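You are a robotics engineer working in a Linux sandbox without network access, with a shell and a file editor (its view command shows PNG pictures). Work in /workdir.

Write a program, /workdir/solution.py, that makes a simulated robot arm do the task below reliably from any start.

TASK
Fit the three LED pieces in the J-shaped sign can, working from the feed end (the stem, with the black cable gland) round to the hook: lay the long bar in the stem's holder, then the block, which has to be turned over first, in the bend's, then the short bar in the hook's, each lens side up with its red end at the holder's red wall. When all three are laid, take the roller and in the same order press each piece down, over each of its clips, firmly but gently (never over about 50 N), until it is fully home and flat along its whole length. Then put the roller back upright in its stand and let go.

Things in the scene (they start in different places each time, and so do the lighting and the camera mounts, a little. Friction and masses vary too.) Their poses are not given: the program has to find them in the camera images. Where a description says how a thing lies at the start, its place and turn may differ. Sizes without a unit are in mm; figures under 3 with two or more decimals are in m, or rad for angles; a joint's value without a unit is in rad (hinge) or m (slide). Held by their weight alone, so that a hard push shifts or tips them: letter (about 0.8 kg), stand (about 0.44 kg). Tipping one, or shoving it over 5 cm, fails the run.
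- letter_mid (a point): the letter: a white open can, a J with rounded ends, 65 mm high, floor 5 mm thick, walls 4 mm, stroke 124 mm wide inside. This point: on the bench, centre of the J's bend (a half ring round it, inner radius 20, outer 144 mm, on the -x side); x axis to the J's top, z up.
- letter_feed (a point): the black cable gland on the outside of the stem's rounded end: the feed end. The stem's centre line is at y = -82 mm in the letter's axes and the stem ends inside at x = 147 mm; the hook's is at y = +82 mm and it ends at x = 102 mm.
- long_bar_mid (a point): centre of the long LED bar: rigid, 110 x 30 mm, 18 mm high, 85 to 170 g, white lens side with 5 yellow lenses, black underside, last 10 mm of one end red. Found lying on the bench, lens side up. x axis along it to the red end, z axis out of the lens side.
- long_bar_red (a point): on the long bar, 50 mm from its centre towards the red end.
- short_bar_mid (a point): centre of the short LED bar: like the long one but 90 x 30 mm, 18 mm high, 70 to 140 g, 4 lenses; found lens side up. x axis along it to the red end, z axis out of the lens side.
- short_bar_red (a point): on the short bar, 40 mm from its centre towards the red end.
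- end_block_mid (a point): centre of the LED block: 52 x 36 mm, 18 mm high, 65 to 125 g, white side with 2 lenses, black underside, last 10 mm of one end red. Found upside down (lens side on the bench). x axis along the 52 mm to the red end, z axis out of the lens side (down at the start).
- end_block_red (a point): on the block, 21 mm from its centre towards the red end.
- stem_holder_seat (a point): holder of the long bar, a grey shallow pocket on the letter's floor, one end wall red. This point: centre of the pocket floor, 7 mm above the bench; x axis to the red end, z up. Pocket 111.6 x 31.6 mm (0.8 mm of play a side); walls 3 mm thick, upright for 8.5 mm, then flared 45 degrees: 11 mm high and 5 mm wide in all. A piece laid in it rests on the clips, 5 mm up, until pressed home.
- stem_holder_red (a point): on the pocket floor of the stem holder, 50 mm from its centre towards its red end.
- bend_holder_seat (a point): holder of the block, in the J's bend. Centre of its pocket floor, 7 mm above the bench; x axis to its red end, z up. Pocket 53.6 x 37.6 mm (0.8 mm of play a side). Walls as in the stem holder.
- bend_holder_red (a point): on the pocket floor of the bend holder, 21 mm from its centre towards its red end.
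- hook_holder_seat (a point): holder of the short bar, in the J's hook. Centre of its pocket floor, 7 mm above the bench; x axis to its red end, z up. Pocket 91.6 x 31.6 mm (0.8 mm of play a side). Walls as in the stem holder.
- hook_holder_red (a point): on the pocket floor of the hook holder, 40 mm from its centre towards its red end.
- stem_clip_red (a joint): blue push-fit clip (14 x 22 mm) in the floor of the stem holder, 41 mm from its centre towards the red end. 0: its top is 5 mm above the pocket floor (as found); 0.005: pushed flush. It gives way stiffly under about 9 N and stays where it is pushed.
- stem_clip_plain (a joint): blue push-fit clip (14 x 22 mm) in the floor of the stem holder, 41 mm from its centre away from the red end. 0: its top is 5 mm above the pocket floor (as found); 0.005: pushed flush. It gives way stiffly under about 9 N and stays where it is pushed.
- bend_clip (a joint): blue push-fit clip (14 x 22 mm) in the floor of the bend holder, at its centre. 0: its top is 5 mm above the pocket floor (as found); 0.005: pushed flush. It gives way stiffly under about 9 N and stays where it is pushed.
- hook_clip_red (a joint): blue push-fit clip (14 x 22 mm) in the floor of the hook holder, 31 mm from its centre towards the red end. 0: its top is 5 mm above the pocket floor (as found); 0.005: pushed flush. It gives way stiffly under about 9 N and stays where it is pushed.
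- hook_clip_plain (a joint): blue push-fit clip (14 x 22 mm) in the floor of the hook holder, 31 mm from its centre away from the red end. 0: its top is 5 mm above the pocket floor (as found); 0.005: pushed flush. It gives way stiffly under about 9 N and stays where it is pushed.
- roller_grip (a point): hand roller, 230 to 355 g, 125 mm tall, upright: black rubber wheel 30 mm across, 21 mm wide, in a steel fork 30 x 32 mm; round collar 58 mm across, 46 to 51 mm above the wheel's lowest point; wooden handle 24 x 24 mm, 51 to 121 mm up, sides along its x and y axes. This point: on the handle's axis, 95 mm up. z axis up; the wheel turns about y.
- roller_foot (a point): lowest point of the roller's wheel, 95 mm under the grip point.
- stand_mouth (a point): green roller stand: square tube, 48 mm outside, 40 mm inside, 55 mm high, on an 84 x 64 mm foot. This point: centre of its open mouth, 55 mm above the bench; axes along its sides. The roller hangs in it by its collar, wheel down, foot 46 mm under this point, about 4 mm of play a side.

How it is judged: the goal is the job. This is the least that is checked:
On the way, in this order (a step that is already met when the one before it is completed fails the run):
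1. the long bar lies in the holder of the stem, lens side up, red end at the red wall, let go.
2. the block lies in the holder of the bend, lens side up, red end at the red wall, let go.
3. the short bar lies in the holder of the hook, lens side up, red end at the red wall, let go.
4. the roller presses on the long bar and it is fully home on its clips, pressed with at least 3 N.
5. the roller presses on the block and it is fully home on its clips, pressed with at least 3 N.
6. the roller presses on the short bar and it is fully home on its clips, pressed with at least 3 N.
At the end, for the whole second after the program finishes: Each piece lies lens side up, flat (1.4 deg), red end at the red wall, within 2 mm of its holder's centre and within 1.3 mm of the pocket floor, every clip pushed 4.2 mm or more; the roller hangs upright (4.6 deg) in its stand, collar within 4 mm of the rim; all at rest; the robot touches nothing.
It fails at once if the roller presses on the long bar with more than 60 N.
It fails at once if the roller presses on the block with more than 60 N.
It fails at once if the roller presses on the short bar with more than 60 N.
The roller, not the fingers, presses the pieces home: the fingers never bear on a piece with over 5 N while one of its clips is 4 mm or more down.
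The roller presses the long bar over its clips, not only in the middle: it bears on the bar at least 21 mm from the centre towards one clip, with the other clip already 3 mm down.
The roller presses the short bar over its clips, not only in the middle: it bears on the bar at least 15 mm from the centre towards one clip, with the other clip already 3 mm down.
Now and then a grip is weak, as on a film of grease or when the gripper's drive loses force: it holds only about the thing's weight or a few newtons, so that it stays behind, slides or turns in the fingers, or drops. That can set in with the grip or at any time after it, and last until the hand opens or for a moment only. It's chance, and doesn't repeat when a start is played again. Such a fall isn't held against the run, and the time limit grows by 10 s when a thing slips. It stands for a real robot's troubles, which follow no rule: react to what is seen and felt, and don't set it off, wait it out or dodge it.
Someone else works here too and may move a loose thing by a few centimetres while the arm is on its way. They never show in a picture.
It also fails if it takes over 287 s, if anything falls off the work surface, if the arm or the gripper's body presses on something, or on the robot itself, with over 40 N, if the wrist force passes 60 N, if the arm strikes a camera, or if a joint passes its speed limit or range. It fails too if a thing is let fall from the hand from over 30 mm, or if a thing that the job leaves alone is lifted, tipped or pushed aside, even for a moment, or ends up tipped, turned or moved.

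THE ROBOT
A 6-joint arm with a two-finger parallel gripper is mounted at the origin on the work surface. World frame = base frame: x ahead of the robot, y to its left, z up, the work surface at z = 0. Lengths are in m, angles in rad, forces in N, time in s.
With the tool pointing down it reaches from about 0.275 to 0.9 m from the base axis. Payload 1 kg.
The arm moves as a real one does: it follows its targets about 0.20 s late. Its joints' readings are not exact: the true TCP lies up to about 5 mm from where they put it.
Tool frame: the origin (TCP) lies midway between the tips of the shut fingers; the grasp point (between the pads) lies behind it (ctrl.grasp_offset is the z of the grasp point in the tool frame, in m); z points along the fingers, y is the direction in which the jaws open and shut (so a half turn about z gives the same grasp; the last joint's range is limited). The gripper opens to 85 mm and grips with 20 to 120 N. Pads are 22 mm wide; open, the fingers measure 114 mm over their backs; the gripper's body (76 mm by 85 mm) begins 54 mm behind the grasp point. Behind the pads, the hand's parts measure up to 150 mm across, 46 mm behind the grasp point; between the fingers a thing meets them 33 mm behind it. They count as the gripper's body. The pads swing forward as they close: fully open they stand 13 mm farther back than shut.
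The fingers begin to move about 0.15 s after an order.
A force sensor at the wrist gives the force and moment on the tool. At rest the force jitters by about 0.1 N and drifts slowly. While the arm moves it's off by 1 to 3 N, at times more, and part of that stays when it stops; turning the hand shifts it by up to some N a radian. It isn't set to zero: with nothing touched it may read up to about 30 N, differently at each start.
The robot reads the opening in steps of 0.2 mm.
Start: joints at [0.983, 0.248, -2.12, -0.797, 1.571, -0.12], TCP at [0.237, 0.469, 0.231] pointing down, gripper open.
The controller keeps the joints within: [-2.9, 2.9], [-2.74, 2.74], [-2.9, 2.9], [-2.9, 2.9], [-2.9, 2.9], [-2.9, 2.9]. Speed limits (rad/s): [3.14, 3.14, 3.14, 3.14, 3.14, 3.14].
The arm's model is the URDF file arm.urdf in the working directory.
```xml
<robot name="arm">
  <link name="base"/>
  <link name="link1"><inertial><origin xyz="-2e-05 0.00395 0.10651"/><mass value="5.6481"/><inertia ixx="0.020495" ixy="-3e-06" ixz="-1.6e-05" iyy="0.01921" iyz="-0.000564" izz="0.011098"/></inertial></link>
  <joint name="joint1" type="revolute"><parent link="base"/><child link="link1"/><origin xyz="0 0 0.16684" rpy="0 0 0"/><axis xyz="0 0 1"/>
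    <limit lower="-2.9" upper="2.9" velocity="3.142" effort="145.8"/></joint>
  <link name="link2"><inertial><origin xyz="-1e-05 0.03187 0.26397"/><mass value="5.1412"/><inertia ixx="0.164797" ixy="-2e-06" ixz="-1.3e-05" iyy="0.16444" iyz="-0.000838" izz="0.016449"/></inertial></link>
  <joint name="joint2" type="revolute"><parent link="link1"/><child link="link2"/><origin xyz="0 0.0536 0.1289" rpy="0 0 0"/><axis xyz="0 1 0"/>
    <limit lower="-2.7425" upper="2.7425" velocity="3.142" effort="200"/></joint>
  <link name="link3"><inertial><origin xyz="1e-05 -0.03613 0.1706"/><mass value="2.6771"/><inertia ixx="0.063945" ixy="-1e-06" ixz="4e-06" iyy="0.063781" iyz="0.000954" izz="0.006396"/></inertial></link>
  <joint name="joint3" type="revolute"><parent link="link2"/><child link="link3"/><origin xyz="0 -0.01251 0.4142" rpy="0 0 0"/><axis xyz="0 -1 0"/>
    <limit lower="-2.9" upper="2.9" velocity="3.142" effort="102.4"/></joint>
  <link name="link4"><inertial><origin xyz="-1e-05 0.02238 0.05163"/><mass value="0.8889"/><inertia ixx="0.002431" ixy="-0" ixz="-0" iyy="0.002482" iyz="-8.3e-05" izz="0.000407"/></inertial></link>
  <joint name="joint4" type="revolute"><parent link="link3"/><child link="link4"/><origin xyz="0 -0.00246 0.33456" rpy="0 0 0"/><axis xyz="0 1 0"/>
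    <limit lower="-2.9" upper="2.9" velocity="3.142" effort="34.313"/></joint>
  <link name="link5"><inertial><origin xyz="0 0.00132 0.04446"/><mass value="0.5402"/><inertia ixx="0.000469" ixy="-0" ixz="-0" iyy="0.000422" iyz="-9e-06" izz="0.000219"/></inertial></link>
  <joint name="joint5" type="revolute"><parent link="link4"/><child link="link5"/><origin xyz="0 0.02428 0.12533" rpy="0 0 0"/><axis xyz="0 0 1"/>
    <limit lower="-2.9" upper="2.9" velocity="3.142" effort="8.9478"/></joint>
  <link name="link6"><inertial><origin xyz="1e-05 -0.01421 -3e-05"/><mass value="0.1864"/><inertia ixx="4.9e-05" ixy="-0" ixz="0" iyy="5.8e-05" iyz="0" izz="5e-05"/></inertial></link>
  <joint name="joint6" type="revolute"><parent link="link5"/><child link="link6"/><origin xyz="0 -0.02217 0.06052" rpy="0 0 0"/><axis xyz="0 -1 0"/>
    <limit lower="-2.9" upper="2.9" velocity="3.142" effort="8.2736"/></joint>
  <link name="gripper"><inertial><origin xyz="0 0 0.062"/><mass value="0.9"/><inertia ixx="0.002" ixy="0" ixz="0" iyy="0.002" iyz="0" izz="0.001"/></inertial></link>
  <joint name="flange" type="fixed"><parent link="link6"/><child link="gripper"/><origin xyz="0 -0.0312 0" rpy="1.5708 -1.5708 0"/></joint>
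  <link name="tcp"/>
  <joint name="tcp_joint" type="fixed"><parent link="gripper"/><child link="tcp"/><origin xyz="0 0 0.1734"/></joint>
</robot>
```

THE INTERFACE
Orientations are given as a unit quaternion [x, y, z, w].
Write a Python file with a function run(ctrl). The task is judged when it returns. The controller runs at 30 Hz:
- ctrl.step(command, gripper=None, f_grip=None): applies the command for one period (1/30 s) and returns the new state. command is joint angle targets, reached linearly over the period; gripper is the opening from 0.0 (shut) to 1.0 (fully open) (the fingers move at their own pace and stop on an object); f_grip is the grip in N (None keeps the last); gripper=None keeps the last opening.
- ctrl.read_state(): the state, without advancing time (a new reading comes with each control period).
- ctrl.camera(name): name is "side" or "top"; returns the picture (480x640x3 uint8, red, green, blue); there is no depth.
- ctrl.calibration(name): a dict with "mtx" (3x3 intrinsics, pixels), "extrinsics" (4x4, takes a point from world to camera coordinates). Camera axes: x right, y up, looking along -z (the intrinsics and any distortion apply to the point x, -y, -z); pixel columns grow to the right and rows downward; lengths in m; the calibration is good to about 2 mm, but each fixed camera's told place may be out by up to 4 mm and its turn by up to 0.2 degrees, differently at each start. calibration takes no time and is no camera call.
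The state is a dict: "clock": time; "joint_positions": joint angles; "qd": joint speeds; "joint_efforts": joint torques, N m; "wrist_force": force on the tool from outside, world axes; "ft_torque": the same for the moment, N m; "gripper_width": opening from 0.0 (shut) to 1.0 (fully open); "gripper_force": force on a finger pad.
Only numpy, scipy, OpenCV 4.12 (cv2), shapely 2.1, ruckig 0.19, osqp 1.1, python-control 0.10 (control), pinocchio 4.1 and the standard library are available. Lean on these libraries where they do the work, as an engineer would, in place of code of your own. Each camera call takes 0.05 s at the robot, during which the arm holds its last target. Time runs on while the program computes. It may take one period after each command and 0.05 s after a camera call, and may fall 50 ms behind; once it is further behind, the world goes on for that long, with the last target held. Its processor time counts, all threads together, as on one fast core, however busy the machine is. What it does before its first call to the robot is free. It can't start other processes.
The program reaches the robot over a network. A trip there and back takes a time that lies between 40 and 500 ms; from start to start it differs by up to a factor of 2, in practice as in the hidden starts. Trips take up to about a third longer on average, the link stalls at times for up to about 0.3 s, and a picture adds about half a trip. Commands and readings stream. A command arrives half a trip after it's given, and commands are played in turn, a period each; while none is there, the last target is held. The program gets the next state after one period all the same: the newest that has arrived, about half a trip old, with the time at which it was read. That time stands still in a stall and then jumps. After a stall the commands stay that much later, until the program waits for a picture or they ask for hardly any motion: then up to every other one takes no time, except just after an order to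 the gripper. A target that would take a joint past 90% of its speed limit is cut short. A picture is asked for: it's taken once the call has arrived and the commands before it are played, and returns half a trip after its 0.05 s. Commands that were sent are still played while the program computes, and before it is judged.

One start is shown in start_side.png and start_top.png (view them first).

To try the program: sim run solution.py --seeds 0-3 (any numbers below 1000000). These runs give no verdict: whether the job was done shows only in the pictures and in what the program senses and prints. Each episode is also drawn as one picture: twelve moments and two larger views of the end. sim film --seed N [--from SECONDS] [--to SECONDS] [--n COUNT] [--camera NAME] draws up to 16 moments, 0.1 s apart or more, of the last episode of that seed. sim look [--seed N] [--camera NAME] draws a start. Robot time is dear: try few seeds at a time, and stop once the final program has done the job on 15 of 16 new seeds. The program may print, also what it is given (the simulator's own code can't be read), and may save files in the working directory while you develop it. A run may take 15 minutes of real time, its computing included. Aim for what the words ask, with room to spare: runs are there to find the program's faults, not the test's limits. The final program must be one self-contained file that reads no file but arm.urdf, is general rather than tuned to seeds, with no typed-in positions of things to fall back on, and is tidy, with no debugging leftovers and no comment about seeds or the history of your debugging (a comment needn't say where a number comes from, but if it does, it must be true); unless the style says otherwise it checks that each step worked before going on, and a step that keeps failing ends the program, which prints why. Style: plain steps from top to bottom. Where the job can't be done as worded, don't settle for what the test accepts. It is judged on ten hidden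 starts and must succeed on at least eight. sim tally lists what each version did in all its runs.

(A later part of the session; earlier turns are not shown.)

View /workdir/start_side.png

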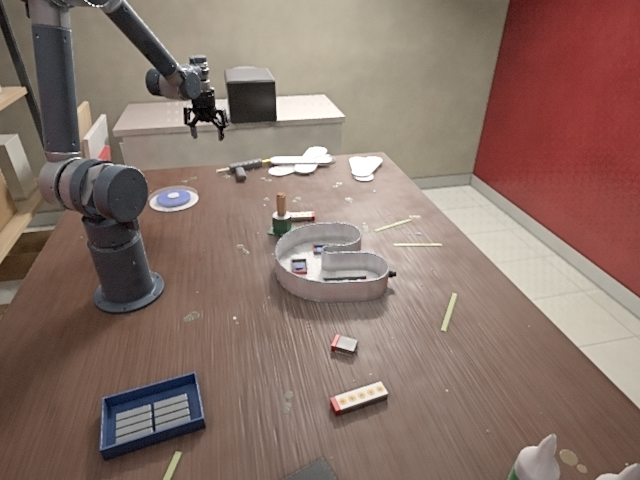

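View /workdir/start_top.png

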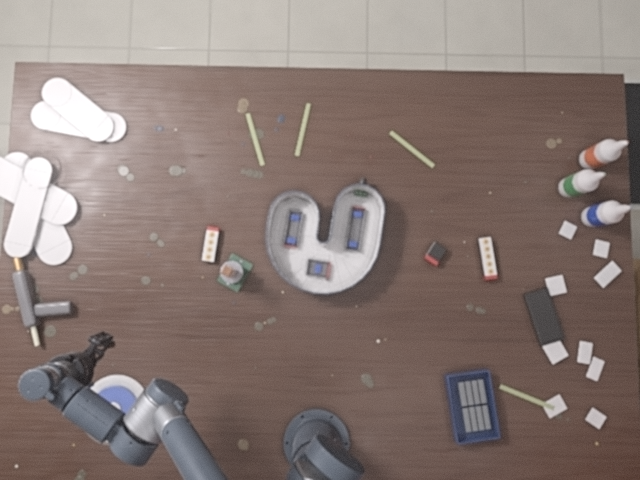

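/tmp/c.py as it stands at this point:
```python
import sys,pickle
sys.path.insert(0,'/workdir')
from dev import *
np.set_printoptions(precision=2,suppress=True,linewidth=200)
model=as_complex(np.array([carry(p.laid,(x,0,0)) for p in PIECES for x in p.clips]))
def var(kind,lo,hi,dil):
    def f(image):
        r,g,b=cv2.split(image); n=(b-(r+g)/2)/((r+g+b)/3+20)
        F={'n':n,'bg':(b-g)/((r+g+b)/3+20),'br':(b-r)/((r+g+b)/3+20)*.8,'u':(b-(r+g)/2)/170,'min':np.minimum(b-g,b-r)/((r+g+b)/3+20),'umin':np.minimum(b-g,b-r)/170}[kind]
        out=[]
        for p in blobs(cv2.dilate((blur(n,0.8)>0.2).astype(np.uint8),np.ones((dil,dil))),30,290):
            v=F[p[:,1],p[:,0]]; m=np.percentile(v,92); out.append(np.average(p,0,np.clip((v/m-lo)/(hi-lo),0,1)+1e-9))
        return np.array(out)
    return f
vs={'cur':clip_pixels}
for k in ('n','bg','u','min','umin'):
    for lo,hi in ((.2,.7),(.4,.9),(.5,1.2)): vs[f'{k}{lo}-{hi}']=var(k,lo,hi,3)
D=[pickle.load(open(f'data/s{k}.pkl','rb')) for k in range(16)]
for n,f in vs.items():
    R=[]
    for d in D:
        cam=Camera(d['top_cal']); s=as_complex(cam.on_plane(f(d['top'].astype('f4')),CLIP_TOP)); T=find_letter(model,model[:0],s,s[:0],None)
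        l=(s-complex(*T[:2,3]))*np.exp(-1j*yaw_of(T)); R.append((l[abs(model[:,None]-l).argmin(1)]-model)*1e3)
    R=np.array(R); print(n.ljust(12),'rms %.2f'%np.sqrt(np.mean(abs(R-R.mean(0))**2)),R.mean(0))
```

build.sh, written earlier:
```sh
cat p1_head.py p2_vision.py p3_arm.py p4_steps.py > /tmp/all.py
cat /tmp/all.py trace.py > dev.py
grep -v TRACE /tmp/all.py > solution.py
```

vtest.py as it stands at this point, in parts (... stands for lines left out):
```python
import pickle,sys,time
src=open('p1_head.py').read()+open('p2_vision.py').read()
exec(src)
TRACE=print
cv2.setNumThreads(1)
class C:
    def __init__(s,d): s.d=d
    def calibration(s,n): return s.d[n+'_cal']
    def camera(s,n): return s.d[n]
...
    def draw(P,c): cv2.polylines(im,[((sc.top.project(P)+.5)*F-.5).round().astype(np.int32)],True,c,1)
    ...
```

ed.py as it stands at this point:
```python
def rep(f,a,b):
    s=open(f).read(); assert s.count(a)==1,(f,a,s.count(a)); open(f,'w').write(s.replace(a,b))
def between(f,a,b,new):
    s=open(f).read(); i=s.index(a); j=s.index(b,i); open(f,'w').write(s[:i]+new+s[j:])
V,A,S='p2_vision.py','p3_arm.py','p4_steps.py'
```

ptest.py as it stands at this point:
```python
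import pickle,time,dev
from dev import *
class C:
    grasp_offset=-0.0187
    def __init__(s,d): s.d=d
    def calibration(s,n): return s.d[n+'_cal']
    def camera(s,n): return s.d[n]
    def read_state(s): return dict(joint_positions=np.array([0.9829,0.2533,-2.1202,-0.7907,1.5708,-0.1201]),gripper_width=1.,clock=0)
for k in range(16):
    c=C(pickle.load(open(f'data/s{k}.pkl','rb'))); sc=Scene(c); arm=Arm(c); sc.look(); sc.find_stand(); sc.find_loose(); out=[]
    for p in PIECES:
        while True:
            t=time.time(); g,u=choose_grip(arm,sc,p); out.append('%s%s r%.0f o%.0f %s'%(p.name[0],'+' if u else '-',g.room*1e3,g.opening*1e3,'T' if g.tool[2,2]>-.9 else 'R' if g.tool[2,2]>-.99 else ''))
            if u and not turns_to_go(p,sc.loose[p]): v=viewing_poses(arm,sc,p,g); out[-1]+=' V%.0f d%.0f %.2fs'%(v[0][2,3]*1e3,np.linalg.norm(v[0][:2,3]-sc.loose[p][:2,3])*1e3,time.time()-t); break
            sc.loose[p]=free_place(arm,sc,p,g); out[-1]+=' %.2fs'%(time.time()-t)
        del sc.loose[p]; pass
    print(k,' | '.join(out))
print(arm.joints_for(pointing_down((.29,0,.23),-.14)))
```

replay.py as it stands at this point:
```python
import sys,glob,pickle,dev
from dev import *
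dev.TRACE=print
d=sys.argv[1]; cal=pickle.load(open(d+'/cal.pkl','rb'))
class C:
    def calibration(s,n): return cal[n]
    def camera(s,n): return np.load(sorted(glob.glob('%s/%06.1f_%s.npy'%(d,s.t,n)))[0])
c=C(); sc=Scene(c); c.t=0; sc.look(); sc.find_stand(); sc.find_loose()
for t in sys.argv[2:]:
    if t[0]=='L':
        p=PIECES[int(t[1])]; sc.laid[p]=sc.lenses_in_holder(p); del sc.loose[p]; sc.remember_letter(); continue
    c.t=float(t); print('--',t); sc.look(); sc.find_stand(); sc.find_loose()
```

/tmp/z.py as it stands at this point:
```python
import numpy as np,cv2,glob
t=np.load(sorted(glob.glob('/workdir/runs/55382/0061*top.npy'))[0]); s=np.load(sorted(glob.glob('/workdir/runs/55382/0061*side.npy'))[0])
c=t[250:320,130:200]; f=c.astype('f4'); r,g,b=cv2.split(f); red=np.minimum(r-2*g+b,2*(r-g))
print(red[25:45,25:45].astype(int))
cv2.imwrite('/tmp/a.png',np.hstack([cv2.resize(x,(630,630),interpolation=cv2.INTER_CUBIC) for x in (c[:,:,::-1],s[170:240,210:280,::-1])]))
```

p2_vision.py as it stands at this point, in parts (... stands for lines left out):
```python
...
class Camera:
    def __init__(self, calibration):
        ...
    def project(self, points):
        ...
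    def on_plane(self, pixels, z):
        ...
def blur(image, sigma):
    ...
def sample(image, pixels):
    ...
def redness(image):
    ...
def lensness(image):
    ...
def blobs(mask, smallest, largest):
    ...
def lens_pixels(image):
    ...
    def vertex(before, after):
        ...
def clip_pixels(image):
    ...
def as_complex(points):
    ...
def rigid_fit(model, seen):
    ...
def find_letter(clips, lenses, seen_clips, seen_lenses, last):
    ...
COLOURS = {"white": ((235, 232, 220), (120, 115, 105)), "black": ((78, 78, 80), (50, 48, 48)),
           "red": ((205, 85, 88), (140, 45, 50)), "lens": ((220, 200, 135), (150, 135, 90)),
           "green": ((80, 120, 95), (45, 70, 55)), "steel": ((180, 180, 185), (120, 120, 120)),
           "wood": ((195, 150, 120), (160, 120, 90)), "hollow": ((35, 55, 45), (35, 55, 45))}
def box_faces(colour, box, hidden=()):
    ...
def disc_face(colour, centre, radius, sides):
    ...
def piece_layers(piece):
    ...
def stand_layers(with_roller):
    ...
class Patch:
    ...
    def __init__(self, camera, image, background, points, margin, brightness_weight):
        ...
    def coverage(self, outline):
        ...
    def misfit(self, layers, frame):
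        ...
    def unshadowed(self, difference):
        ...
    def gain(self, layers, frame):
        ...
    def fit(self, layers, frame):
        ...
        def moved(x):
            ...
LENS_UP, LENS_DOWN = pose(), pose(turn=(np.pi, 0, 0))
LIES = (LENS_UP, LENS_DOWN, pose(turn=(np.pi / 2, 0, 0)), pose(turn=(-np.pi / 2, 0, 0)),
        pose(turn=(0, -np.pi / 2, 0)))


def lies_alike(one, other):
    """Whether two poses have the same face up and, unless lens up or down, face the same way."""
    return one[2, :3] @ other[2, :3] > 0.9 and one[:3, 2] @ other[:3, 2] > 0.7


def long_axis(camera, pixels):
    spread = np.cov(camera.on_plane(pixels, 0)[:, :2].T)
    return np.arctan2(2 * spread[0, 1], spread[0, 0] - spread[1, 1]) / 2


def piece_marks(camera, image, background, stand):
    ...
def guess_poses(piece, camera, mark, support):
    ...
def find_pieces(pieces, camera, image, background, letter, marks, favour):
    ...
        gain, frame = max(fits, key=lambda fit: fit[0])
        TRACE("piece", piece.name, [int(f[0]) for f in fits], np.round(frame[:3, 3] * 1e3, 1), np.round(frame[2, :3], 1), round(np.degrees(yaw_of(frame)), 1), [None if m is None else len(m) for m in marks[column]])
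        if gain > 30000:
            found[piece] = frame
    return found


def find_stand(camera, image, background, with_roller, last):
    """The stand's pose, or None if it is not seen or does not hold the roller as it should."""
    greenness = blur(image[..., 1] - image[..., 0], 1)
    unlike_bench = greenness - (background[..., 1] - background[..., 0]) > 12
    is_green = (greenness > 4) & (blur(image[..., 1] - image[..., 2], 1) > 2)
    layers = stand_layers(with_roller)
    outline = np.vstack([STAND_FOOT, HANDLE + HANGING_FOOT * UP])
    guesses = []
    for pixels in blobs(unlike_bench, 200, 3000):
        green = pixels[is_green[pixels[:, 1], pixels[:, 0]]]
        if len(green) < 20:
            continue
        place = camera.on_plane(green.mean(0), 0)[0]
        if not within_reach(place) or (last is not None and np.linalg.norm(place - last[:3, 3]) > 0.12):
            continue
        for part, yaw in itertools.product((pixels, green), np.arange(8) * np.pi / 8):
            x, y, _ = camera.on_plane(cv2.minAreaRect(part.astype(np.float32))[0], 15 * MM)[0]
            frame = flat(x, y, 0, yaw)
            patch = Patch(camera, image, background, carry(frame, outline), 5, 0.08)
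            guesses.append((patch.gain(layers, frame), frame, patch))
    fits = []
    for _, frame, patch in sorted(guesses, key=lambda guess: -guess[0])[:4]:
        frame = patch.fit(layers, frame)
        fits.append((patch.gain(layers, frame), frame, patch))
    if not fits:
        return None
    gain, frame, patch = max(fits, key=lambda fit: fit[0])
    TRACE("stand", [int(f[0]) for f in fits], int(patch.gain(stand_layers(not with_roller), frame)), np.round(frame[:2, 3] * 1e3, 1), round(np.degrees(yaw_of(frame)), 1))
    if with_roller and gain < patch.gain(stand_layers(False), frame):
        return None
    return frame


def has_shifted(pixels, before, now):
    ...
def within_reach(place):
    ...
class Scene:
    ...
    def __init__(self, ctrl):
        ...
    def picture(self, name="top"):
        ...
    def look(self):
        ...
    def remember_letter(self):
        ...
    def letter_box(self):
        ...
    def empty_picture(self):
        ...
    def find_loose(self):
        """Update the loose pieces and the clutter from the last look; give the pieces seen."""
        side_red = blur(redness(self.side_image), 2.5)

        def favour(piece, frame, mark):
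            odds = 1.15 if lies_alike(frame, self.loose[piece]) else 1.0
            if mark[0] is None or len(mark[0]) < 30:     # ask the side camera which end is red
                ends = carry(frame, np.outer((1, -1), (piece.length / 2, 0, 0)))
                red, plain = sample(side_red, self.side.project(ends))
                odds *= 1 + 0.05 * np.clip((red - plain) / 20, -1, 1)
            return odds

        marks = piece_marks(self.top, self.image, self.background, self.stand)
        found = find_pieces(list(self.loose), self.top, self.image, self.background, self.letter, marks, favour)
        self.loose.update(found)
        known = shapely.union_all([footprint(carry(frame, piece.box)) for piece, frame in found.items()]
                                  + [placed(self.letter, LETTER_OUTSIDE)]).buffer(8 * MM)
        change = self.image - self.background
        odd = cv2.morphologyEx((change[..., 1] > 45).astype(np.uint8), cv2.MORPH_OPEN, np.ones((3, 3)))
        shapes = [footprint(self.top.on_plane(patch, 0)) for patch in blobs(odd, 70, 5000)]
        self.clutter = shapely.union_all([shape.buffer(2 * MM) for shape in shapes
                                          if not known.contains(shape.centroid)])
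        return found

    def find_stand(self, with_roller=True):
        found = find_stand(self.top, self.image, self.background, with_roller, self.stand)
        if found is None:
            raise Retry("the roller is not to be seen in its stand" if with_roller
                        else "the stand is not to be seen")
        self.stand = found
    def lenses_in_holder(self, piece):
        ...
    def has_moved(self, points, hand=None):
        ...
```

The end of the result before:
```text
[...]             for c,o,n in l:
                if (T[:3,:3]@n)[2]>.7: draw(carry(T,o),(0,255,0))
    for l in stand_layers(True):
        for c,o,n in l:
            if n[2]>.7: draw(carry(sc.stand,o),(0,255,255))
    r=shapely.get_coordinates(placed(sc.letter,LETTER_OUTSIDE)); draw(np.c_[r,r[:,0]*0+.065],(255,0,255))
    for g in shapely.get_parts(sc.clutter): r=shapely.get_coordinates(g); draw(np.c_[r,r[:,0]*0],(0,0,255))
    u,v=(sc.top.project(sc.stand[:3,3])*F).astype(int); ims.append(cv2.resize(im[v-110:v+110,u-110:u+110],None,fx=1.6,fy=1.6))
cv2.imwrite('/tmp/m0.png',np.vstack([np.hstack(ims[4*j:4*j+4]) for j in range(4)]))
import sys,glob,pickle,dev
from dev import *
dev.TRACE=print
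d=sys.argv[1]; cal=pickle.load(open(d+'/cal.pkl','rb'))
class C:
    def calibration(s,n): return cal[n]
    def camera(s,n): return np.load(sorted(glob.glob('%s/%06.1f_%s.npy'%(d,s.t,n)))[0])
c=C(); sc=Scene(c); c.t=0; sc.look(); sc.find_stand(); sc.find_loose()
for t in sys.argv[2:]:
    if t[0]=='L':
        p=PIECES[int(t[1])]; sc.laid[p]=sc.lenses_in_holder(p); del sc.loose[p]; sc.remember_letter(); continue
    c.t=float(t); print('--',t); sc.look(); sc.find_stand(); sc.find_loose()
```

```bash
cd /workdir && cat > mk.py <<'E'
import pickle,sys,glob
exec(open('p1_head.py').read()+open('p2_vision.py').read())
TRACE=lambda *a:0
class C:
    def __init__(s,d): s.d=d
    def calibration(s,n): return s.d[n+'_cal']
    def camera(s,n): return s.d[n]
def rep(sc):
    im,bg=sc.image,sc.background
    red = blur(redness(im) - redness(bg), 0.8) > 24
    br = (im.min(2) > 215) & (im.min(2) > bg.min(2) + 40)
    out=[]
    for n,m in (('R',red),('B',br)):
        for p in blobs(m,6 if n=='R' else 60,2500):
            P=sc.top.on_plane(p,.018); 
            if within_reach(P.mean(0)):
                r=cv2.minAreaRect((P[:,:2]*1e3).astype(np.float32)); out.append('%s%d(%d,%d|%dx%d)'%(n,len(p),*r[0],max(r[1]),min(r[1])))
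    print(' '.join(out))
for k in range(16):
    d=pickle.load(open(f'data/s{k}.pkl','rb')); sc=Scene(C(d)); sc.look(); print(k,end=' '); rep(sc)
d='keep/55382'; cal=pickle.load(open(d+'/cal.pkl','rb'))
class C2:
    def calibration(s,n): return cal[n]
    def camera(s,n): return np.load(sorted(glob.glob('%s/%06.1f_%s.npy'%(d,s.t,n)))[0])
c=C2(); sc=Scene(c)
for c.t in (0,45.4,61.7):
    sc.look(); rep(sc)
    if c.t==45.4: p=PIECES[0]; sc.laid[p]=sc.lenses_in_holder(p); sc.remember_letter()
E
OMP_NUM_THREADS=1 python mk.py
```

```text
0 R60(559,330|32x13) R94(534,-417|42x16) R64(520,384|32x14) B114(505,310|97x10) B127(501,327|96x13) B216(498,427|78x28) B397(480,686|87x42)
1 R105(504,-430|41x19) R47(468,-284|28x11) R63(365,398|32x13) B366(470,688|86x41) B187(316,392|76x29) B212(236,-614|46x42)
2 R36(637,-335|27x10) R66(577,335|36x14) R53(423,442|27x13) B430(481,685|87x44) B234(417,489|78x29)
3 R69(637,272|36x15) R55(519,-283|30x13) R44(319,395|27x10) B391(478,682|84x43) B60(376,380|92x5)
4 R51(564,-336|29x12) R63(377,-272|31x13) R75(351,335|36x15) B87(603,-292|95x9) B111(587,-283|95x10) B266(410,-623|43x43) B216(375,-320|77x29) B318(239,-615|49x46) B239(236,-693|52x30)
5 R68(576,-339|33x13) R58(545,255|32x13) R90(435,-281|40x17) B261(510,301|98x29) B406(476,683|87x42) B128(389,517|53x25)
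6 R38(567,401|26x10) R66(562,-295|33x14) R90(393,285|38x17) B77(590,-347|94x8) B91(573,-352|95x9) B142(240,-621|47x44)
7 R88(522,370|39x15) R74(508,-345|35x15) R72(400,400|34x15) B368(478,681|86x42) B81(492,-402|95x7) B90(474,-394|95x7) B92(416,-627|41x40)
8 R92(563,412|40x16) R56(383,174|29x13) R53(363,-301|30x12) B83(403,230|95x7) B275(410,-633|45x44) B239(390,-342|78x29) B78(383,233|93x7) B317(239,-626|51x47) B243(235,-704|53x32)
9 R48(577,-282|26x11) R39(472,308|25x11) R66(452,378|35x13) B105(530,313|96x11) B110(525,329|96x11) B403(482,685|86x43) B188(417,-625|41x40) B74(335,694|77x6)
10 R82(575,314|36x17) R29(438,282|21x8) R25(361,-436|21x8) B381(476,684|87x42) B212(378,297|91x29)
11 R46(531,369|30x10) R48(508,-486|29x11) R82(382,-344|38x16) B64(538,-446|74x7) B80(519,-438|75x8) B261(408,-629|43x42) B311(237,-623|49x45) B232(234,-701|52x30)
12 R81(634,-230|37x17) R40(550,234|26x9) R45(516,-346|28x11) B230(546,-385|77x29) B284(411,-623|46x45) B304(240,-616|48x46) B235(237,-693|52x31)
13 R45(618,-282|30x11) R41(543,310|28x10) R22(401,453|18x5) B69(575,273|76x8) B67(559,264|75x9) B409(483,688|85x44)
14 R54(503,478|30x13) R63(495,358|32x14) R104(363,-212|40x19) B71(657,-253|46x15) B60(546,330|92x5) B233(412,-626|42x42) B110(238,-621|42x41)
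15 R46(640,249|31x11) R96(414,490|39x18) R43(353,-415|25x11) B61(688,240|75x7) B73(681,222|74x8) B143(570,-435|53x26) B74(536,-458|39x16) B282(412,-626|45x45) B125(396,-454|96x11) B116(382,-465|96x11) B300(241,-619|49x45) B230(238,-696|51x30)
R46(618,-282|30x12) R43(543,310|28x10) R23(399,453|21x5) B68(574,273|76x9) B68(558,264|75x7) B406(484,688|85x44)
R49(650,-115|21x16) R40(543,309|27x10) R22(401,453|18x5) B66(574,273|76x9) B68(559,264|75x9) B404(483,689|85x43)
R40(543,309|27x10) B67(575,273|75x8) B68(559,264|75x9) B406(484,688|85x44) B101(393,438|45x15)
```

```bash
cd /workdir && sed -e 's/> 24/> 12/' -e "s/(('R',red),('B',br))/(('R',red),)/" mk.py > mk2.py && OMP_NUM_THREADS=1 python mk2.py; cat > /tmp/c.py <<'E'
import pickle,cv2,numpy as np,glob
ims=[]
exec(open('/workdir/p1_head.py').read()+open('/workdir/p2_vision.py').read())
for k,P in ((13,(.401,.44)),(10,(.40,.29)),(10,(.37,-.43)),(2,(.637,-.335))):
    d=pickle.load(open(f'/workdir/data/s{k}.pkl','rb')); u,v=Camera(d['top_cal']).project(np.r_[P,.018]).astype(int); ims.append(d['top'][v-35:v+35,u-35:u+35,::-1])
cal=pickle.load(open('/workdir/keep/55382/cal.pkl','rb')); im=np.load(glob.glob('/workdir/keep/55382/0061.7_top.npy')[0]); u,v=Camera(cal['top']).project(np.r_[.4,.44,.018]).astype(int); ims.append(im[v-35:v+35,u-35:u+35,::-1])
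cv2.imwrite('/tmp/a.png',cv2.resize(np.hstack(ims),None,fx=4,fy=4,interpolation=cv2.INTER_NEAREST))
E
python /tmp/c.py
```

View /tmp/a.png

```text
0 R96(561,330|38x18) R143(533,-418|50x22) R102(520,384|39x18)
1 R150(504,-429|47x25) R7(533,243|5x5) R85(469,-283|37x18) R95(365,398|38x17)
2 R70(637,-335|36x15) R113(578,335|45x20) R91(424,441|37x18)
3 R107(637,272|43x19) R93(521,-283|38x18) R82(319,397|35x15)
4 R88(564,-336|39x17) R99(377,-272|37x18) R118(350,335|44x20)
5 R109(578,-339|41x19) R96(545,255|40x18) R135(435,-280|46x22)
6 R74(568,401|36x16) R104(562,-295|39x20) R134(393,285|45x22)
7 R129(523,369|47x20) R109(508,-344|42x18) R106(401,400|40x19)
8 R131(563,413|46x21) R92(382,174|38x17) R87(362,-301|38x17)
9 R87(578,-281|36x18) R81(471,308|36x17) R117(450,379|43x20)
10 R127(575,313|45x23) R72(439,282|35x15) R62(361,-436|32x13)
11 R79(531,369|36x16) R81(508,-487|38x16) R128(382,-345|46x21)
12 R127(634,-230|45x22) R82(550,233|36x16) R90(516,-346|36x18)
13 R77(617,-282|38x15) R75(542,310|37x16) R70(401,455|35x13)
14 R96(503,478|37x19) R102(495,359|41x18) R141(363,-211|45x24)
15 R85(639,248|39x17) R142(414,490|46x23) R75(353,-414|34x16)
R80(617,-282|38x16) R77(543,310|38x16) R71(401,455|35x13)
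R104(648,-115|32x24) R38(562,-100|21x10) R79(543,310|38x16) R70(401,455|35x13)
R79(543,310|38x16) R26(404,466|17x9)
```

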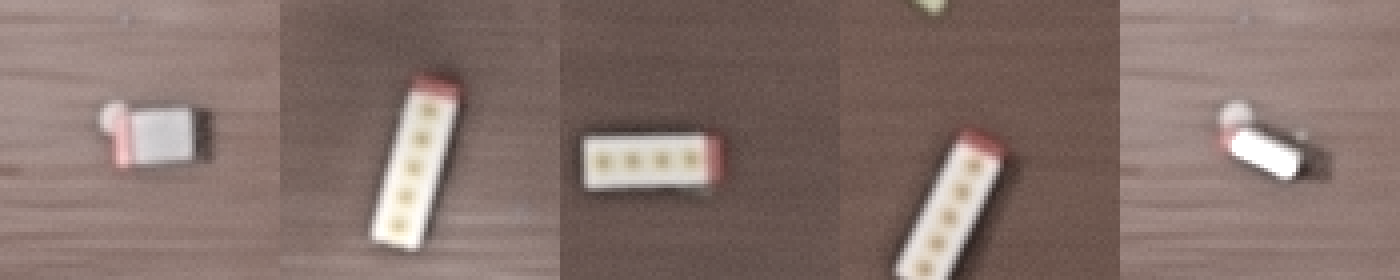

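```bash
cd /workdir && cat > e1.py <<'E'
from ed import *
between(V,'def long_axis(camera, pixels):','def find_stand(camera','''def red_ends(camera, image, background, stand):
    """The pixels of each red patch that may be the end of a piece."""
    ends = []
    for pixels in blobs(blur(redness(image) - redness(background), 0.8) > 13, 16, 500):
        place = camera.on_plane(pixels.mean(0), STAND_HEIGHT)[0]
        if within_reach(place) and np.linalg.norm(place[:2] - stand[:2, 3]) > 40 * MM:
            ends.append(pixels)
    return ends


def guess_poses(piece, camera, red_end, support):
    """Every way in which the piece could lie and show this red end."""
    spread = np.cov(camera.on_plane(red_end, 0)[:, :2].T)
    across = np.arctan2(2 * spread[0, 1], spread[0, 0] - spread[1, 1]) / 2
    for lie in LIES:
        if len(red_end) < 45:        # too little red to tell a direction
            steps = range(16)
        else:
            steps = (4, 12) if abs(lie[2, 2]) > 0.5 else (0, 4, 8, 12)
        for step in steps:
            frame = resting(piece, turned(lie, (across + step * np.pi / 8) * UP), support)
            anchor = carry(frame, (piece.length / 2 - RED_LENGTH / 2, 0, 0))
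            anchor[2] = carry(frame, piece.box)[:, 2].max() - 2 * MM
            yield shifted(frame, camera.on_plane(red_end.mean(0), anchor[2])[0] - anchor)


def find_pieces(expected, camera, image, background, letter, ends):
    """Poses of the pieces that the red ends belong to; `expected` tells how each last lay."""
    def merit(piece, frame, patch):
        return patch.gain(layers[piece], frame) * (1.15 if lies_alike(frame, expected[piece]) else 1)

    pieces, inside = list(expected), placed(letter, LETTER_OUTSIDE)
    layers, guesses = {piece: piece_layers(piece) for piece in pieces}, {}
    for (column, red_end), piece in itertools.product(enumerate(ends), pieces):
        x, y, _ = camera.on_plane(red_end.mean(0), PIECE_HEIGHT)[0]
        rated = []
        for frame in guess_poses(piece, camera, red_end, CLIP_TOP * shapely.contains_xy(inside, x, y)):
            patch = Patch(camera, image, background, carry(frame, piece.box), 4, 0.35)
            rated.append((merit(piece, frame, patch), frame, patch))
        guesses[piece, column] = sorted(rated, key=lambda guess: -guess[0])[:3]
    merits = np.array([[guesses[piece, column][0][0] for column in range(len(ends))] for piece in pieces])
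    found = {}
    for row, column in zip(*linear_sum_assignment(merits, maximize=True)):
        piece, fits = pieces[row], []
        for _, frame, patch in guesses[piece, column]:
            frame = patch.fit(layers[piece], frame)
            fits.append((merit(piece, frame, patch), frame))
        best, frame = max(fits, key=lambda fit: fit[0])
        TRACE("piece", piece.name, [int(f[0]) for f in fits], np.round(frame[:3, 3] * 1e3, 1), np.round(frame[2, :3], 1), round(np.degrees(yaw_of(frame)), 1), len(ends[column]))
        if best > 30000:
            found[piece] = frame
    return found


''')
between(V,'        side_red = blur(redness(self.side_image)','        self.loose.update(found)','''        ends = red_ends(self.top, self.image, self.background, self.stand)
        found = find_pieces(self.loose, self.top, self.image, self.background, self.letter, ends)
''')
E
cat ed.py; python e1.py; sed -n '/def find_loose/,/def find_stand/p' p2_vision.py; grep -n "def find_stand" p2_vision.py; sh build.sh; export OMP_NUM_THREADS=1 OPENBLAS_NUM_THREADS=1; python vtest.py | grep -v lens-white;  python replay.py keep/55382 45.4 L0 61.7; python replay.py keep/41567 51.8 L0 69.6 87.6
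```

```text
def rep(f,a,b):
    s=open(f).read(); assert s.count(a)==1,(f,a,s.count(a)); open(f,'w').write(s.replace(a,b))
def between(f,a,b,new):
    s=open(f).read(); i=s.index(a); j=s.index(b,i); open(f,'w').write(s[:i]+new+s[j:])
V,A,S='p2_vision.py','p3_arm.py','p4_steps.py'
    def find_loose(self):
        """Update the loose pieces and the clutter from the last look; give the pieces seen."""
        ends = red_ends(self.top, self.image, self.background, self.stand)
        found = find_pieces(self.loose, self.top, self.image, self.background, self.letter, ends)
        self.loose.update(found)
        known = shapely.union_all([footprint(carry(frame, piece.box)) for piece, frame in found.items()]
                                  + [placed(self.letter, LETTER_OUTSIDE)]).buffer(8 * MM)
        change = self.image - self.background
        odd = cv2.morphologyEx((change[..., 1] > 45).astype(np.uint8), cv2.MORPH_OPEN, np.ones((3, 3)))
        shapes = [footprint(self.top.on_plane(patch, 0)) for patch in blobs(odd, 70, 5000)]
        self.clutter = shapely.union_all([shape.buffer(2 * MM) for shape in shapes
                                          if not known.contains(shape.centroid)])
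        return found

    def find_stand(self, with_roller=True):
279:def find_stand(camera, image, background, with_roller, last):
405:    def find_stand(self, with_roller=True):
-- 0
letter True [502.3  94.2] -16.84
stand [330587, 330578, 330523, 330403] 262174 [ 391.2 -225.2] -4.3
piece long bar [3198239, 2658216, 2332624] [509.  321.5   9. ] [0. 0. 1.] 10.6 86
piece block [217788, 130470, 135571] [ 552.7 -405.     9. ] [ 0.  0. -1.] -142.9 138
piece short bar [2510521, 2075741, 1821872] [501.7 423.8   9. ] [0. 0. 1.] -62.6 98
times 0.05 0.28 0.36 gaps [59, 300, 135]
-- 1
letter True [515.4 -12.1] 15.28
stand [250595, 250595, 250474, 250416] 175717 [518.5 222.8] 163.5
piece long bar [1374361, 1198027, 1124948] [493.6 684.3   9. ] [0. 0. 1.] -20.7 24
piece block [781422, 693791, 566583] [ 486.6 -310.2    9. ] [ 0.  0. -1.] 125.6 81
piece short bar [1793624, 1460667, 1333258] [322.7 392.6   9. ] [0. 0. 1.] 7.9 94
times 0.04 0.26 0.71 gaps [507, 120, 274]
-- 2
letter True [549.2  83.1] -14.22
stand [369059, 369064, 368439, 368432] 302136 [ 433.3 -240.3] 159.0
piece long bar [2423358, 2008620, 1609261] [ 589.8 -313.3    9. ] [0. 0. 1.] -25.9 68
piece block [175349, 125078, 84298] [563.  350.9   9. ] [ 0.  0. -1.] -50.5 110
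piece short bar [1797371, 1466774, 1081655] [417.9 484.5   9. ] [0. 0. 1.] -82.1 84
times 0.03 0.23 0.38 gaps [201, 89, 228]
-- 3
letter True [524.  -22.8] 2.7
stand [359500, 359499, 359448, 359444] 277731 [ 652.6 -304.1] 166.3
piece long bar [2252607, 1833382, 1695976] [371.2 391.1   9. ] [0. 0. 1.] 173.9 77
piece block [240193, 170801, 155170] [626.9 292.    9. ] [ 0.  0. -1.] -67.6 103
piece short bar [1668275, 1372916, 1102550] [ 512.7 -326.4    9. ] [0. 0. 1.] 79.2 89
times 0.03 0.27 0.41 gaps [258, 143, 109]
-- 4
letter True [545.2 116.4] -14.67
stand [271612, 271611, 271526, 271516] 216357 [524.6 348.9] 7.0
piece long bar [2095595, 1701168, 1555230] [ 592.4 -292.7    9. ] [0. 0. 1.] -121.5 83
piece block [178560, 94886, 77792] [365.1 317.6   9. ] [ 0.  0. -1.] 124.5 113
piece short bar [1929782, 1576419, 1031436] [ 375.6 -315.9    9. ] [0. 0. 1.] 88.4 95
times 0.03 0.29 0.39 gaps [187, 95, 269]
-- 5
letter True [531.8 -65.3] -7.58
stand [406274, 405962, 406204, 406020] 329723 [409.7 504.7] 150.0
piece long bar [2762419, 2278192, 1997822] [513.7 297.7   9. ] [0. 0. 1.] -51.6 90
piece block [201832, 123877, 121468] [ 417.4 -294.1    9. ] [ 0.  0. -1.] 34.3 129
piece short bar [2223195, 1849586, 1523409] [ 575.7 -382.9    9. ] [0. 0. 1.] 86.2 108
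times 0.03 0.35 0.38 gaps [163, 77, 116]
-- 6
letter True [511.4  85. ] -4.46
stand [389548, 389482, 389549, 389423] 314539 [ 347.8 -405.1] -4.8
piece long bar [2063929, 1702664, 1210535] [ 579.9 -346.1    9. ] [0. 0. 1.] 109.3 99
piece block [182945, 102209, 106525] [414.9 280.4   9. ] [ 0.  0. -1.] 163.7 129
piece short bar [1316641, 1070597, 1025726] [529.8 419.5   9. ] [0. 0. 1.] -23.1 71
times 0.03 0.29 0.35 gaps [220, 39, 158]
-- 7
letter True [557.3 -39.5] -9.51
stand [421048, 420868, 420912, 421061] 375124 [ 477.8 -262.5] 34.3
piece long bar [3097039, 2576770, 2219937] [ 486.2 -394.2    9. ] [0. 0. 1.] 64.4 108
piece block [247783, 169944, 155411] [502.4 360.1   9. ] [ 0.  0. -1.] 26.6 128
piece short bar [2296758, 1905886, 1546394] [382.1 439.9   9. ] [0. 0. 1.] -64.3 105
times 0.03 0.29 0.41 gaps [157, 231, 316]
-- 8
letter True [544.5 -28.6] 9.67
stand [720098, 719616, 720089, 719637] 651953 [ 578.  -329.4] 9.7
piece long bar [2741132, 2281931, 1578548] [392.4 227.1   9. ] [0. 0. 1.] -100.2 87
piece block [446957, 396464, 324950] [567.6 647.   18. ] [0. 1. 0.] 150.9 20
piece short bar [2404300, 1988237, 1609332] [ 387.7 -338.2    9. ] [0. 0. 1.] 124.5 84
times 0.03 0.30 0.66 gaps [100, 502, 166]
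-- 9
letter True [547.   29.2] 9.38
stand [551026, 551021, 551196, 551193] 490621 [ 373.3 -250.9] 15.7
piece long bar [2611384, 2152893, 1849791] [523.3 320.5   9. ] [0. 0. 1.] -166.3 79
piece block [227721, 164396, 106046] [473.8 378.8   9. ] [ 0.  0. -1.] -176.5 109
piece short bar [2107719, 1748559, 1143377] [ 603.7 -318.4    9. ] [0. 0. 1.] 124.3 83
times 0.03 0.27 0.40 gaps [126, 188, 157]
-- 10
letter True [545.3 -10.6] -12.26
stand [389364, 389386, 388769, 388802] 309486 [ 524.9 -346.3] 26.4
piece long bar [2209103, 1813181, 1600576] [387.9 295.9   9. ] [0. 0. 1.] -12.5 65
piece block [186665, 113245, 102065] [598.2 320.8   9. ] [ 0.  0. -1.] -162.8 121
piece short bar [1948418, 1617558, 1147885] [ 358.7 -394.9    9. ] [0. 0. 1.] -86.9 58
times 0.03 0.27 0.38 gaps [152, 161, 233]
-- 11
letter True [501.5 -99.4] -16.23
stand [364065, 364066, 363966, 362449] 253307 [627.5 268. ] 4.0
piece long bar [2284929, 1898512, 1517675] [536.2 317.6   9. ] [0. 0. 1.] 95.5 78
piece block [217578, 147333, 114723] [ 396.3 -325.8    9. ] [ 0.  0. -1.] -119.8 119
piece short bar [1983834, 1619974, 1390265] [ 526.4 -448.5    9. ] [0. 0. 1.] -114.5 77
times 0.03 0.27 0.44 gaps [214, 75, 136]
-- 12
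letter True [501.7 -36.8] -11.28
stand [326858, 326685, 325760, 326004] 263249 [485.5 402. ] 158.7
piece long bar [2250500, 1863311, 1637516] [514.8 272.    9. ] [0. 0. 1.] -45.6 80
piece block [202806, 128405, 93683] [ 655.  -220.8    9. ] [ 0.  0. -1.] -160.1 120
piece short bar [1556871, 1270830, 970100] [ 542.8 -380.1    9. ] [0. 0. 1.] 128.4 85
times 0.03 0.24 0.38 gaps [114, 30, 140]
-- 13
letter True [577.6 -21.9] -8.3
stand [461744, 461644, 460566, 460908] 415012 [ 476.4 -392.5] 0.2
piece long bar [2084529, 1710801, 1582005] [ 664.9 -258.6    9. ] [0. 0. 1.] -151.7 76
piece block [498827, 444151, 289467] [405.9 431.9   9. ] [ 0.  0. -1.] 95.0 64
piece short bar [1439754, 1162129, 995631] [564.3 273.3   9. ] [0. 0. 1.] 119.3 70
times 0.03 0.25 0.36 gaps [53, 308, 101]
-- 14
letter True [531.4  -6.3] 12.36
stand [191308, 191278, 191309, 191270] 107856 [ 637.9 -260.9] 166.1
piece long bar [2198074, 1793016, 1653625] [544.8 342.3   9. ] [0. 0. 1.] 160.2 99
piece block [225191, 154432, 142127] [ 358.3 -235.     9. ] [ 0.  0. -1.] 76.2 138
piece short bar [1865679, 1523325, 1296476] [471.1 452.7   9. ] [0. 0. 1.] 39.3 92
times 0.04 0.27 0.34 gaps [165, 108, 280]
-- 15
letter True [534.   13.9] -15.7
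stand [558253, 557856, 545344, 558412] 504884 [ 549.5 -431.7] 29.3
piece long bar [2756964, 2289097, 2006594] [ 386.1 -456.3    9. ] [0. 0. 1.] 130.8 73
piece block [206877, 116501, 125452] [423.4 513.    9. ] [ 0.  0. -1.] -112.1 139
piece short bar [1789345, 1467026, 1309534] [679.7 233.3   9. ] [0. 0. 1.] 156.0 79
times 0.03 0.30 0.37 gaps [305, 332, 92]
letter True [577.6 -21.9] -8.31
stand [464767, 464648, 463917, 463547] 418233 [ 476.4 -392.5] 0.2
piece long bar [2081501, 1708245, 1578954] [ 664.9 -258.6    9. ] [0. 0. 1.] -151.7 77
piece block [497559, 443107, 286580] [405.8 431.9   9. ] [ 0.  0. -1.] 95.0 68
piece short bar [1439291, 1161541, 995920] [564.3 273.3   9. ] [0. 0. 1.] 119.3 72
-- 45.4
letter True [577.6 -21.9] -8.31
stand [454550, 454460, 453306, 453791] 408395 [ 476.4 -392.5] 0.2
piece long bar [1692345, 1408805, 1045731] [ 595.9 -107.9   21. ] [0. 0. 1.] 172.4 36
piece block [826280, 739590, 563781] [ 625.8 -112.4   21. ] [ 0.  0. -1.] -4.8 98
piece short bar [1444520, 1166689, 999563] [564.3 273.2   9. ] [0. 0. 1.] 119.3 74
in holder long bar [[-0.6, -0.7, -0.2, -0.3, -0.0], [-1.6, -1.2, -1.3, -0.8, -0.5]]
-- 61.7
letter True [577.6 -21.9] -8.31
stand [454479, 454354, 453285, 453588] 408197 [ 476.4 -392.5] 0.2
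piece block [561053, 568944, 367176] [397.2 434.7  18. ] [ 0. -1.  0.] 64.3 23
piece short bar [1443227, 1165271, 997948] [564.4 273.3   9. ] [0. 0. 1.] 119.3 74
letter True [501.8 -36.7] -11.29
stand [328930, 328761, 327959, 328045] 264873 [485.5 402. ] 158.8
piece long bar [2255913, 1867786, 1640990] [514.8 272.    9. ] [0. 0. 1.] -45.6 80
piece block [203235, 128692, 93881] [ 654.9 -220.7    9. ] [ 0.  0. -1.] -160.1 118
piece short bar [1556538, 1270886, 970332] [ 542.8 -380.1    9. ] [0. 0. 1.] 128.4 85
-- 51.8
letter True [503.8 -37.7] -10.7
stand [340240, 340069, 339120, 339283] 275305 [485.5 401.9] 158.6
piece long bar [2224700, 2325411, 1855471] [ 520.2 -124.2   21. ] [0. 0. 1.] 169.2 26
piece block [1171032, 1044430, 845527] [ 547.9 -129.8   21. ] [ 0.  0. -1.] -11.8 115
piece short bar [1552950, 1267350, 966297] [ 542.8 -380.1    9. ] [0. 0. 1.] 128.4 85
in holder long bar [[0.4, 0.8, 0.8, 1.1, 1.5], [0.4, 0.4, 0.0, -0.1, -0.1]]
-- 69.6
letter True [503.8 -37.7] -10.7
stand [339537, 339367, 338463, 338617] 274156 [485.5 401.9] 158.6
piece block [745160, 704837, 440207] [ 398.  -302.7   18. ] [ 0. -1.  0.] 141.8 65
piece short bar [1566042, 1278418, 974275] [ 542.7 -380.1    9. ] [0. 0. 1.] 128.4 81
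-- 87.6
letter True [503.8 -37.7] -10.7
stand [339737, 339555, 338653, 338674] 275069 [485.5 401.9] 158.6
piece block [1079712, 1008629, 821853] [ 396.1 -304.6    9. ] [0. 0. 1.] 141.3 101
piece short bar [1566528, 1278846, 975404] [ 542.8 -380.1    9. ] [0. 0. 1.] 128.4 83
```

```bash
cd /workdir && cat > e1.py <<'E'
from ed import *
between(V,'def red_ends(','def guess_poses','''def red_ends(camera, image, background, least_red, region):
    """The pixels of each red patch in a region of the bench that may be the end of a piece."""
    patches = blobs(blur(redness(image) - redness(background), 0.8) > least_red, 14, 500)
    places = [camera.on_plane(pixels.mean(0), PIECE_HEIGHT)[0] for pixels in patches]
    return [pixels for pixels, place in zip(patches, places)
            if within_reach(place) and region.contains(shapely.Point(place))]


''')
rep(V,"if len(red_end) < 45: ","if len(red_end) < 35: ")
between(V,'        ends = red_ends(self.top','        change = self.image','''        found, known = {}, shapely.Polygon()
        # Glare can drown most of a red end, so faint red counts near a missing piece's last place.
        for least_red, radius in ((21, 2.0), (12, 0.1)):
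            missing = {piece: frame for piece, frame in self.loose.items() if piece not in found}
            region = shapely.multipoints([frame[:2, 3] for frame in missing.values()]).buffer(radius)
            region -= known | shapely.Point(self.stand[:2, 3]).buffer(40 * MM)
            ends = red_ends(self.top, self.image, self.background, least_red, region)
            found.update(find_pieces(missing, self.top, self.image, self.background, self.letter, ends))
            known = shapely.union_all([footprint(carry(frame, piece.box)).buffer(8 * MM)
                                       for piece, frame in found.items()])
            if len(found) == len(self.loose):
                break
        self.loose.update(found)
        known |= placed(self.letter, LETTER_OUTSIDE).buffer(8 * MM)
''')
E
python e1.py; sh build.sh; export OMP_NUM_THREADS=1 OPENBLAS_NUM_THREADS=1; python vtest.py | grep -v "lens-white\|^stand\|^letter";  python replay.py keep/55382 45.4 L0 61.7|grep -v ^stand; python replay.py keep/41567 51.8 L0 69.6 87.6|grep -v ^stand
```

```text
-- 0
piece long bar [3198370, 2658324, 2332709] [509.  321.5   9. ] [0. 0. 1.] 10.6 67
piece block [217761, 130482, 135512] [ 552.7 -405.     9. ] [ 0.  0. -1.] -142.9 105
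piece short bar [2510462, 2075671, 1821793] [501.7 423.8   9. ] [0. 0. 1.] -62.7 75
times 0.04 0.28 0.40 gaps [59, 300, 135]
-- 1
piece long bar [1788568, 1500270, 1134628] [ 499.1 -328.8    9. ] [0. 0. 1.] 123.9 55
piece block [210804, 153228, 122318] [ 509.3 -453.6    9. ] [ 0.  0. -1.] 100.4 111
piece short bar [1793625, 1460691, 1333360] [322.7 392.6   9. ] [0. 0. 1.] 7.9 68
times 0.04 0.27 0.38 gaps [117, 265, 274]
-- 2
piece long bar [2423363, 2008618, 1609481] [ 589.8 -313.3    9. ] [0. 0. 1.] -25.9 44
piece block [175495, 125212, 84303] [563.  350.9   9. ] [ 0.  0. -1.] -50.8 77
piece short bar [1797362, 1466776, 1081570] [417.9 484.5   9. ] [0. 0. 1.] -82.1 61
times 0.03 0.25 0.39 gaps [201, 89, 228]
-- 3
piece long bar [2252509, 1833315, 1696775] [371.3 391.2   9. ] [0. 0. 1.] 173.9 50
piece block [240173, 170748, 153706] [627. 292.   9.] [ 0.  0. -1.] -67.7 75
piece short bar [1668216, 1372937, 1100999] [ 512.7 -326.4    9. ] [0. 0. 1.] 79.2 62
times 0.04 0.29 0.42 gaps [258, 143, 109]
-- 4
piece long bar [2095589, 1701143, 1555508] [ 592.4 -292.7    9. ] [0. 0. 1.] -121.5 58
piece block [178561, 94891, 77804] [365.1 317.6   9. ] [ 0.  0. -1.] 124.5 85
piece short bar [1929720, 1576392, 1020757] [ 375.6 -315.8    9. ] [0. 0. 1.] 88.4 69
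times 0.03 0.27 0.38 gaps [187, 95, 269]
-- 5
piece long bar [2762403, 2278202, 1997932] [513.7 297.7   9. ] [0. 0. 1.] -51.6 67
piece block [201811, 123835, 121498] [ 417.4 -294.1    9. ] [ 0.  0. -1.] 34.0 102
piece short bar [2223204, 1849600, 1522330] [ 575.7 -382.9    9. ] [0. 0. 1.] 86.2 78
times 0.04 0.34 0.38 gaps [163, 77, 116]
-- 6
piece long bar [2063994, 1702715, 1210657] [ 579.9 -346.1    9. ] [0. 0. 1.] 109.3 72
piece block [182938, 106532, 102064] [414.9 280.3   9. ] [ 0.  0. -1.] 163.7 99
piece short bar [1316606, 1070575, 1042134] [529.8 419.5   9. ] [0. 0. 1.] -23.1 45
times 0.03 0.33 0.38 gaps [220, 39, 158]
-- 7
piece long bar [3097223, 2576945, 2219801] [ 486.2 -394.2    9. ] [0. 0. 1.] 64.4 77
piece block [247810, 170090, 155459] [502.4 360.2   9. ] [ 0.  0. -1.] 26.4 97
piece short bar [2296746, 1905897, 1546358] [382.1 439.9   9. ] [0. 0. 1.] -64.4 79
times 0.03 0.33 0.43 gaps [157, 231, 316]
-- 8
piece long bar [2741199, 2281995, 1585990] [392.4 227.2   9. ] [0. 0. 1.] -100.2 64
piece block [262230, 173964, 140343] [572.  392.4   9. ] [ 0.  0. -1.] 110.7 98
piece short bar [2404289, 1988231, 1609287] [ 387.7 -338.2    9. ] [0. 0. 1.] 124.5 61
times 0.04 0.32 0.40 gaps [100, 237, 166]
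-- 9
piece long bar [2611405, 2152860, 1849792] [523.3 320.5   9. ] [0. 0. 1.] -166.3 48
piece block [227707, 164412, 105170] [473.8 378.8   9. ] [ 0.  0. -1.] -176.5 76
piece short bar [2107524, 1748409, 1142263] [ 603.7 -318.4    9. ] [0. 0. 1.] 124.3 57
times 0.03 0.27 0.39 gaps [126, 188, 157]
-- 10
piece long bar [2209092, 1813181, 1600910] [387.9 295.9   9. ] [0. 0. 1.] -12.5 42
piece block [186575, 113128, 102064] [598.1 321.1   9. ] [ 0.  0. -1.] -162.1 92
piece short bar [1948438, 1617562, 1140681] [ 358.7 -394.9    9. ] [0. 0. 1.] -86.9 33
times 0.03 0.26 0.61 gaps [152, 161, 233]
-- 11
piece long bar [2284916, 1898323, 1517321] [536.2 317.5   9. ] [0. 0. 1.] 95.5 51
piece block [217652, 147471, 114685] [ 396.4 -325.9    9. ] [ 0.  0. -1.] -119.8 94
piece short bar [1983841, 1620008, 1390178] [ 526.4 -448.5    9. ] [0. 0. 1.] -114.5 53
times 0.03 0.26 0.41 gaps [214, 75, 136]
-- 12
piece long bar [2250488, 1863316, 1637445] [514.8 272.    9. ] [0. 0. 1.] -45.6 50
piece block [203265, 128871, 93668] [ 655.  -220.7    9. ] [ 0.  0. -1.] -160.0 91
piece short bar [1556885, 1270835, 971338] [ 542.8 -380.1    9. ] [0. 0. 1.] 128.4 58
times 0.03 0.24 0.36 gaps [114, 30, 140]
-- 13
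piece long bar [2084537, 1710717, 1581993] [ 664.9 -258.6    9. ] [0. 0. 1.] -151.7 52
piece block [498071, 443500, 498812] [405.9 431.9   9. ] [ 0.  0. -1.] 94.9 32
piece short bar [1440119, 1162324, 994891] [564.3 273.2   9. ] [0. 0. 1.] 119.3 45
times 0.03 0.24 0.60 gaps [53, 308, 101]
-- 14
piece long bar [2197959, 1792921, 1688154] [544.7 342.3   9. ] [0. 0. 1.] 160.2 71
piece block [225202, 154420, 142124] [ 358.3 -235.     9. ] [ 0.  0. -1.] 76.1 112
piece short bar [1865680, 1523348, 1296341] [471.1 452.7   9. ] [0. 0. 1.] 39.3 65
times 0.03 0.25 0.32 gaps [165, 108, 280]
-- 15
piece long bar [2756948, 2289052, 2006154] [ 386.1 -456.3    9. ] [0. 0. 1.] 130.8 52
piece block [206886, 116420, 125455] [423.4 513.    9. ] [ 0.  0. -1.] -112.1 107
piece short bar [1789346, 1466999, 1309519] [679.7 233.3   9. ] [0. 0. 1.] 156.1 56
times 0.03 0.29 0.35 gaps [305, 332, 92]
letter True [577.6 -21.9] -8.31
piece long bar [2081512, 1708309, 1578966] [ 664.9 -258.6    9. ] [0. 0. 1.] -151.7 53
piece block [497227, 442785, 497555] [405.9 431.9   9. ] [ 0.  0. -1.] 95.0 33
piece short bar [1439314, 1161572, 995053] [564.3 273.3   9. ] [0. 0. 1.] 119.3 48
-- 45.4
letter True [577.6 -21.9] -8.31
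piece long bar [1567382, 1291030, 966375] [ 602.9 -109.1   21. ] [0. 0. 1.] -7.4 60
piece block [493639, 439102, 493920] [405.8 431.9   9. ] [ 0.  0. -1.] 95.1 33
piece short bar [1444512, 1166726, 999356] [564.3 273.2   9. ] [0. 0. 1.] 119.3 46
in holder long bar [[-0.6, -0.7, -0.2, -0.3, -0.0], [-1.6, -1.2, -1.3, -0.8, -0.5]]
-- 61.7
letter True [577.6 -21.9] -8.31
piece short bar [1443256, 1165306, 997893] [564.3 273.3   9. ] [0. 0. 1.] 119.3 48
piece block [503866, 566818, 568361] [397.2 434.8  18. ] [ 0. -1.  0.] 64.4 26
letter True [501.8 -36.7] -11.29
piece long bar [2255905, 1867791, 1641073] [514.8 272.    9. ] [0. 0. 1.] -45.6 51
piece block [203231, 128720, 93834] [ 654.9 -220.7    9. ] [ 0.  0. -1.] -160.2 91
piece short bar [1556593, 1270929, 971341] [ 542.8 -380.1    9. ] [0. 0. 1.] 128.4 58
-- 51.8
letter True [503.8 -37.7] -10.7
piece long bar [2168000, 1799410, 1471212] [ 526.7 -125.7   21. ] [0. 0. 1.] -10.6 68
piece block [205782, 131803, 93740] [ 654.9 -220.7    9. ] [ 0.  0. -1.] -160.0 90
piece short bar [1552963, 1267365, 966427] [ 542.8 -380.2    9. ] [0. 0. 1.] 128.4 59
in holder long bar [[0.4, 0.8, 0.8, 1.1, 1.5], [0.4, 0.4, 0.0, -0.1, -0.1]]
-- 69.6
letter True [503.8 -37.7] -10.7
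piece block [745025, 704780, 440019] [ 398.1 -302.6   18. ] [ 0. -1.  0.] 141.7 43
piece short bar [1566051, 1278424, 974443] [ 542.7 -380.1    9. ] [0. 0. 1.] 128.4 56
-- 87.6
letter True [503.8 -37.7] -10.7
piece block [1079725, 1008608, 821704] [ 396.1 -304.6    9. ] [0. 0. 1.] 141.2 73
piece short bar [1566592, 1278898, 974694] [ 542.8 -380.1    9. ] [0. 0. 1.] 128.4 55
```

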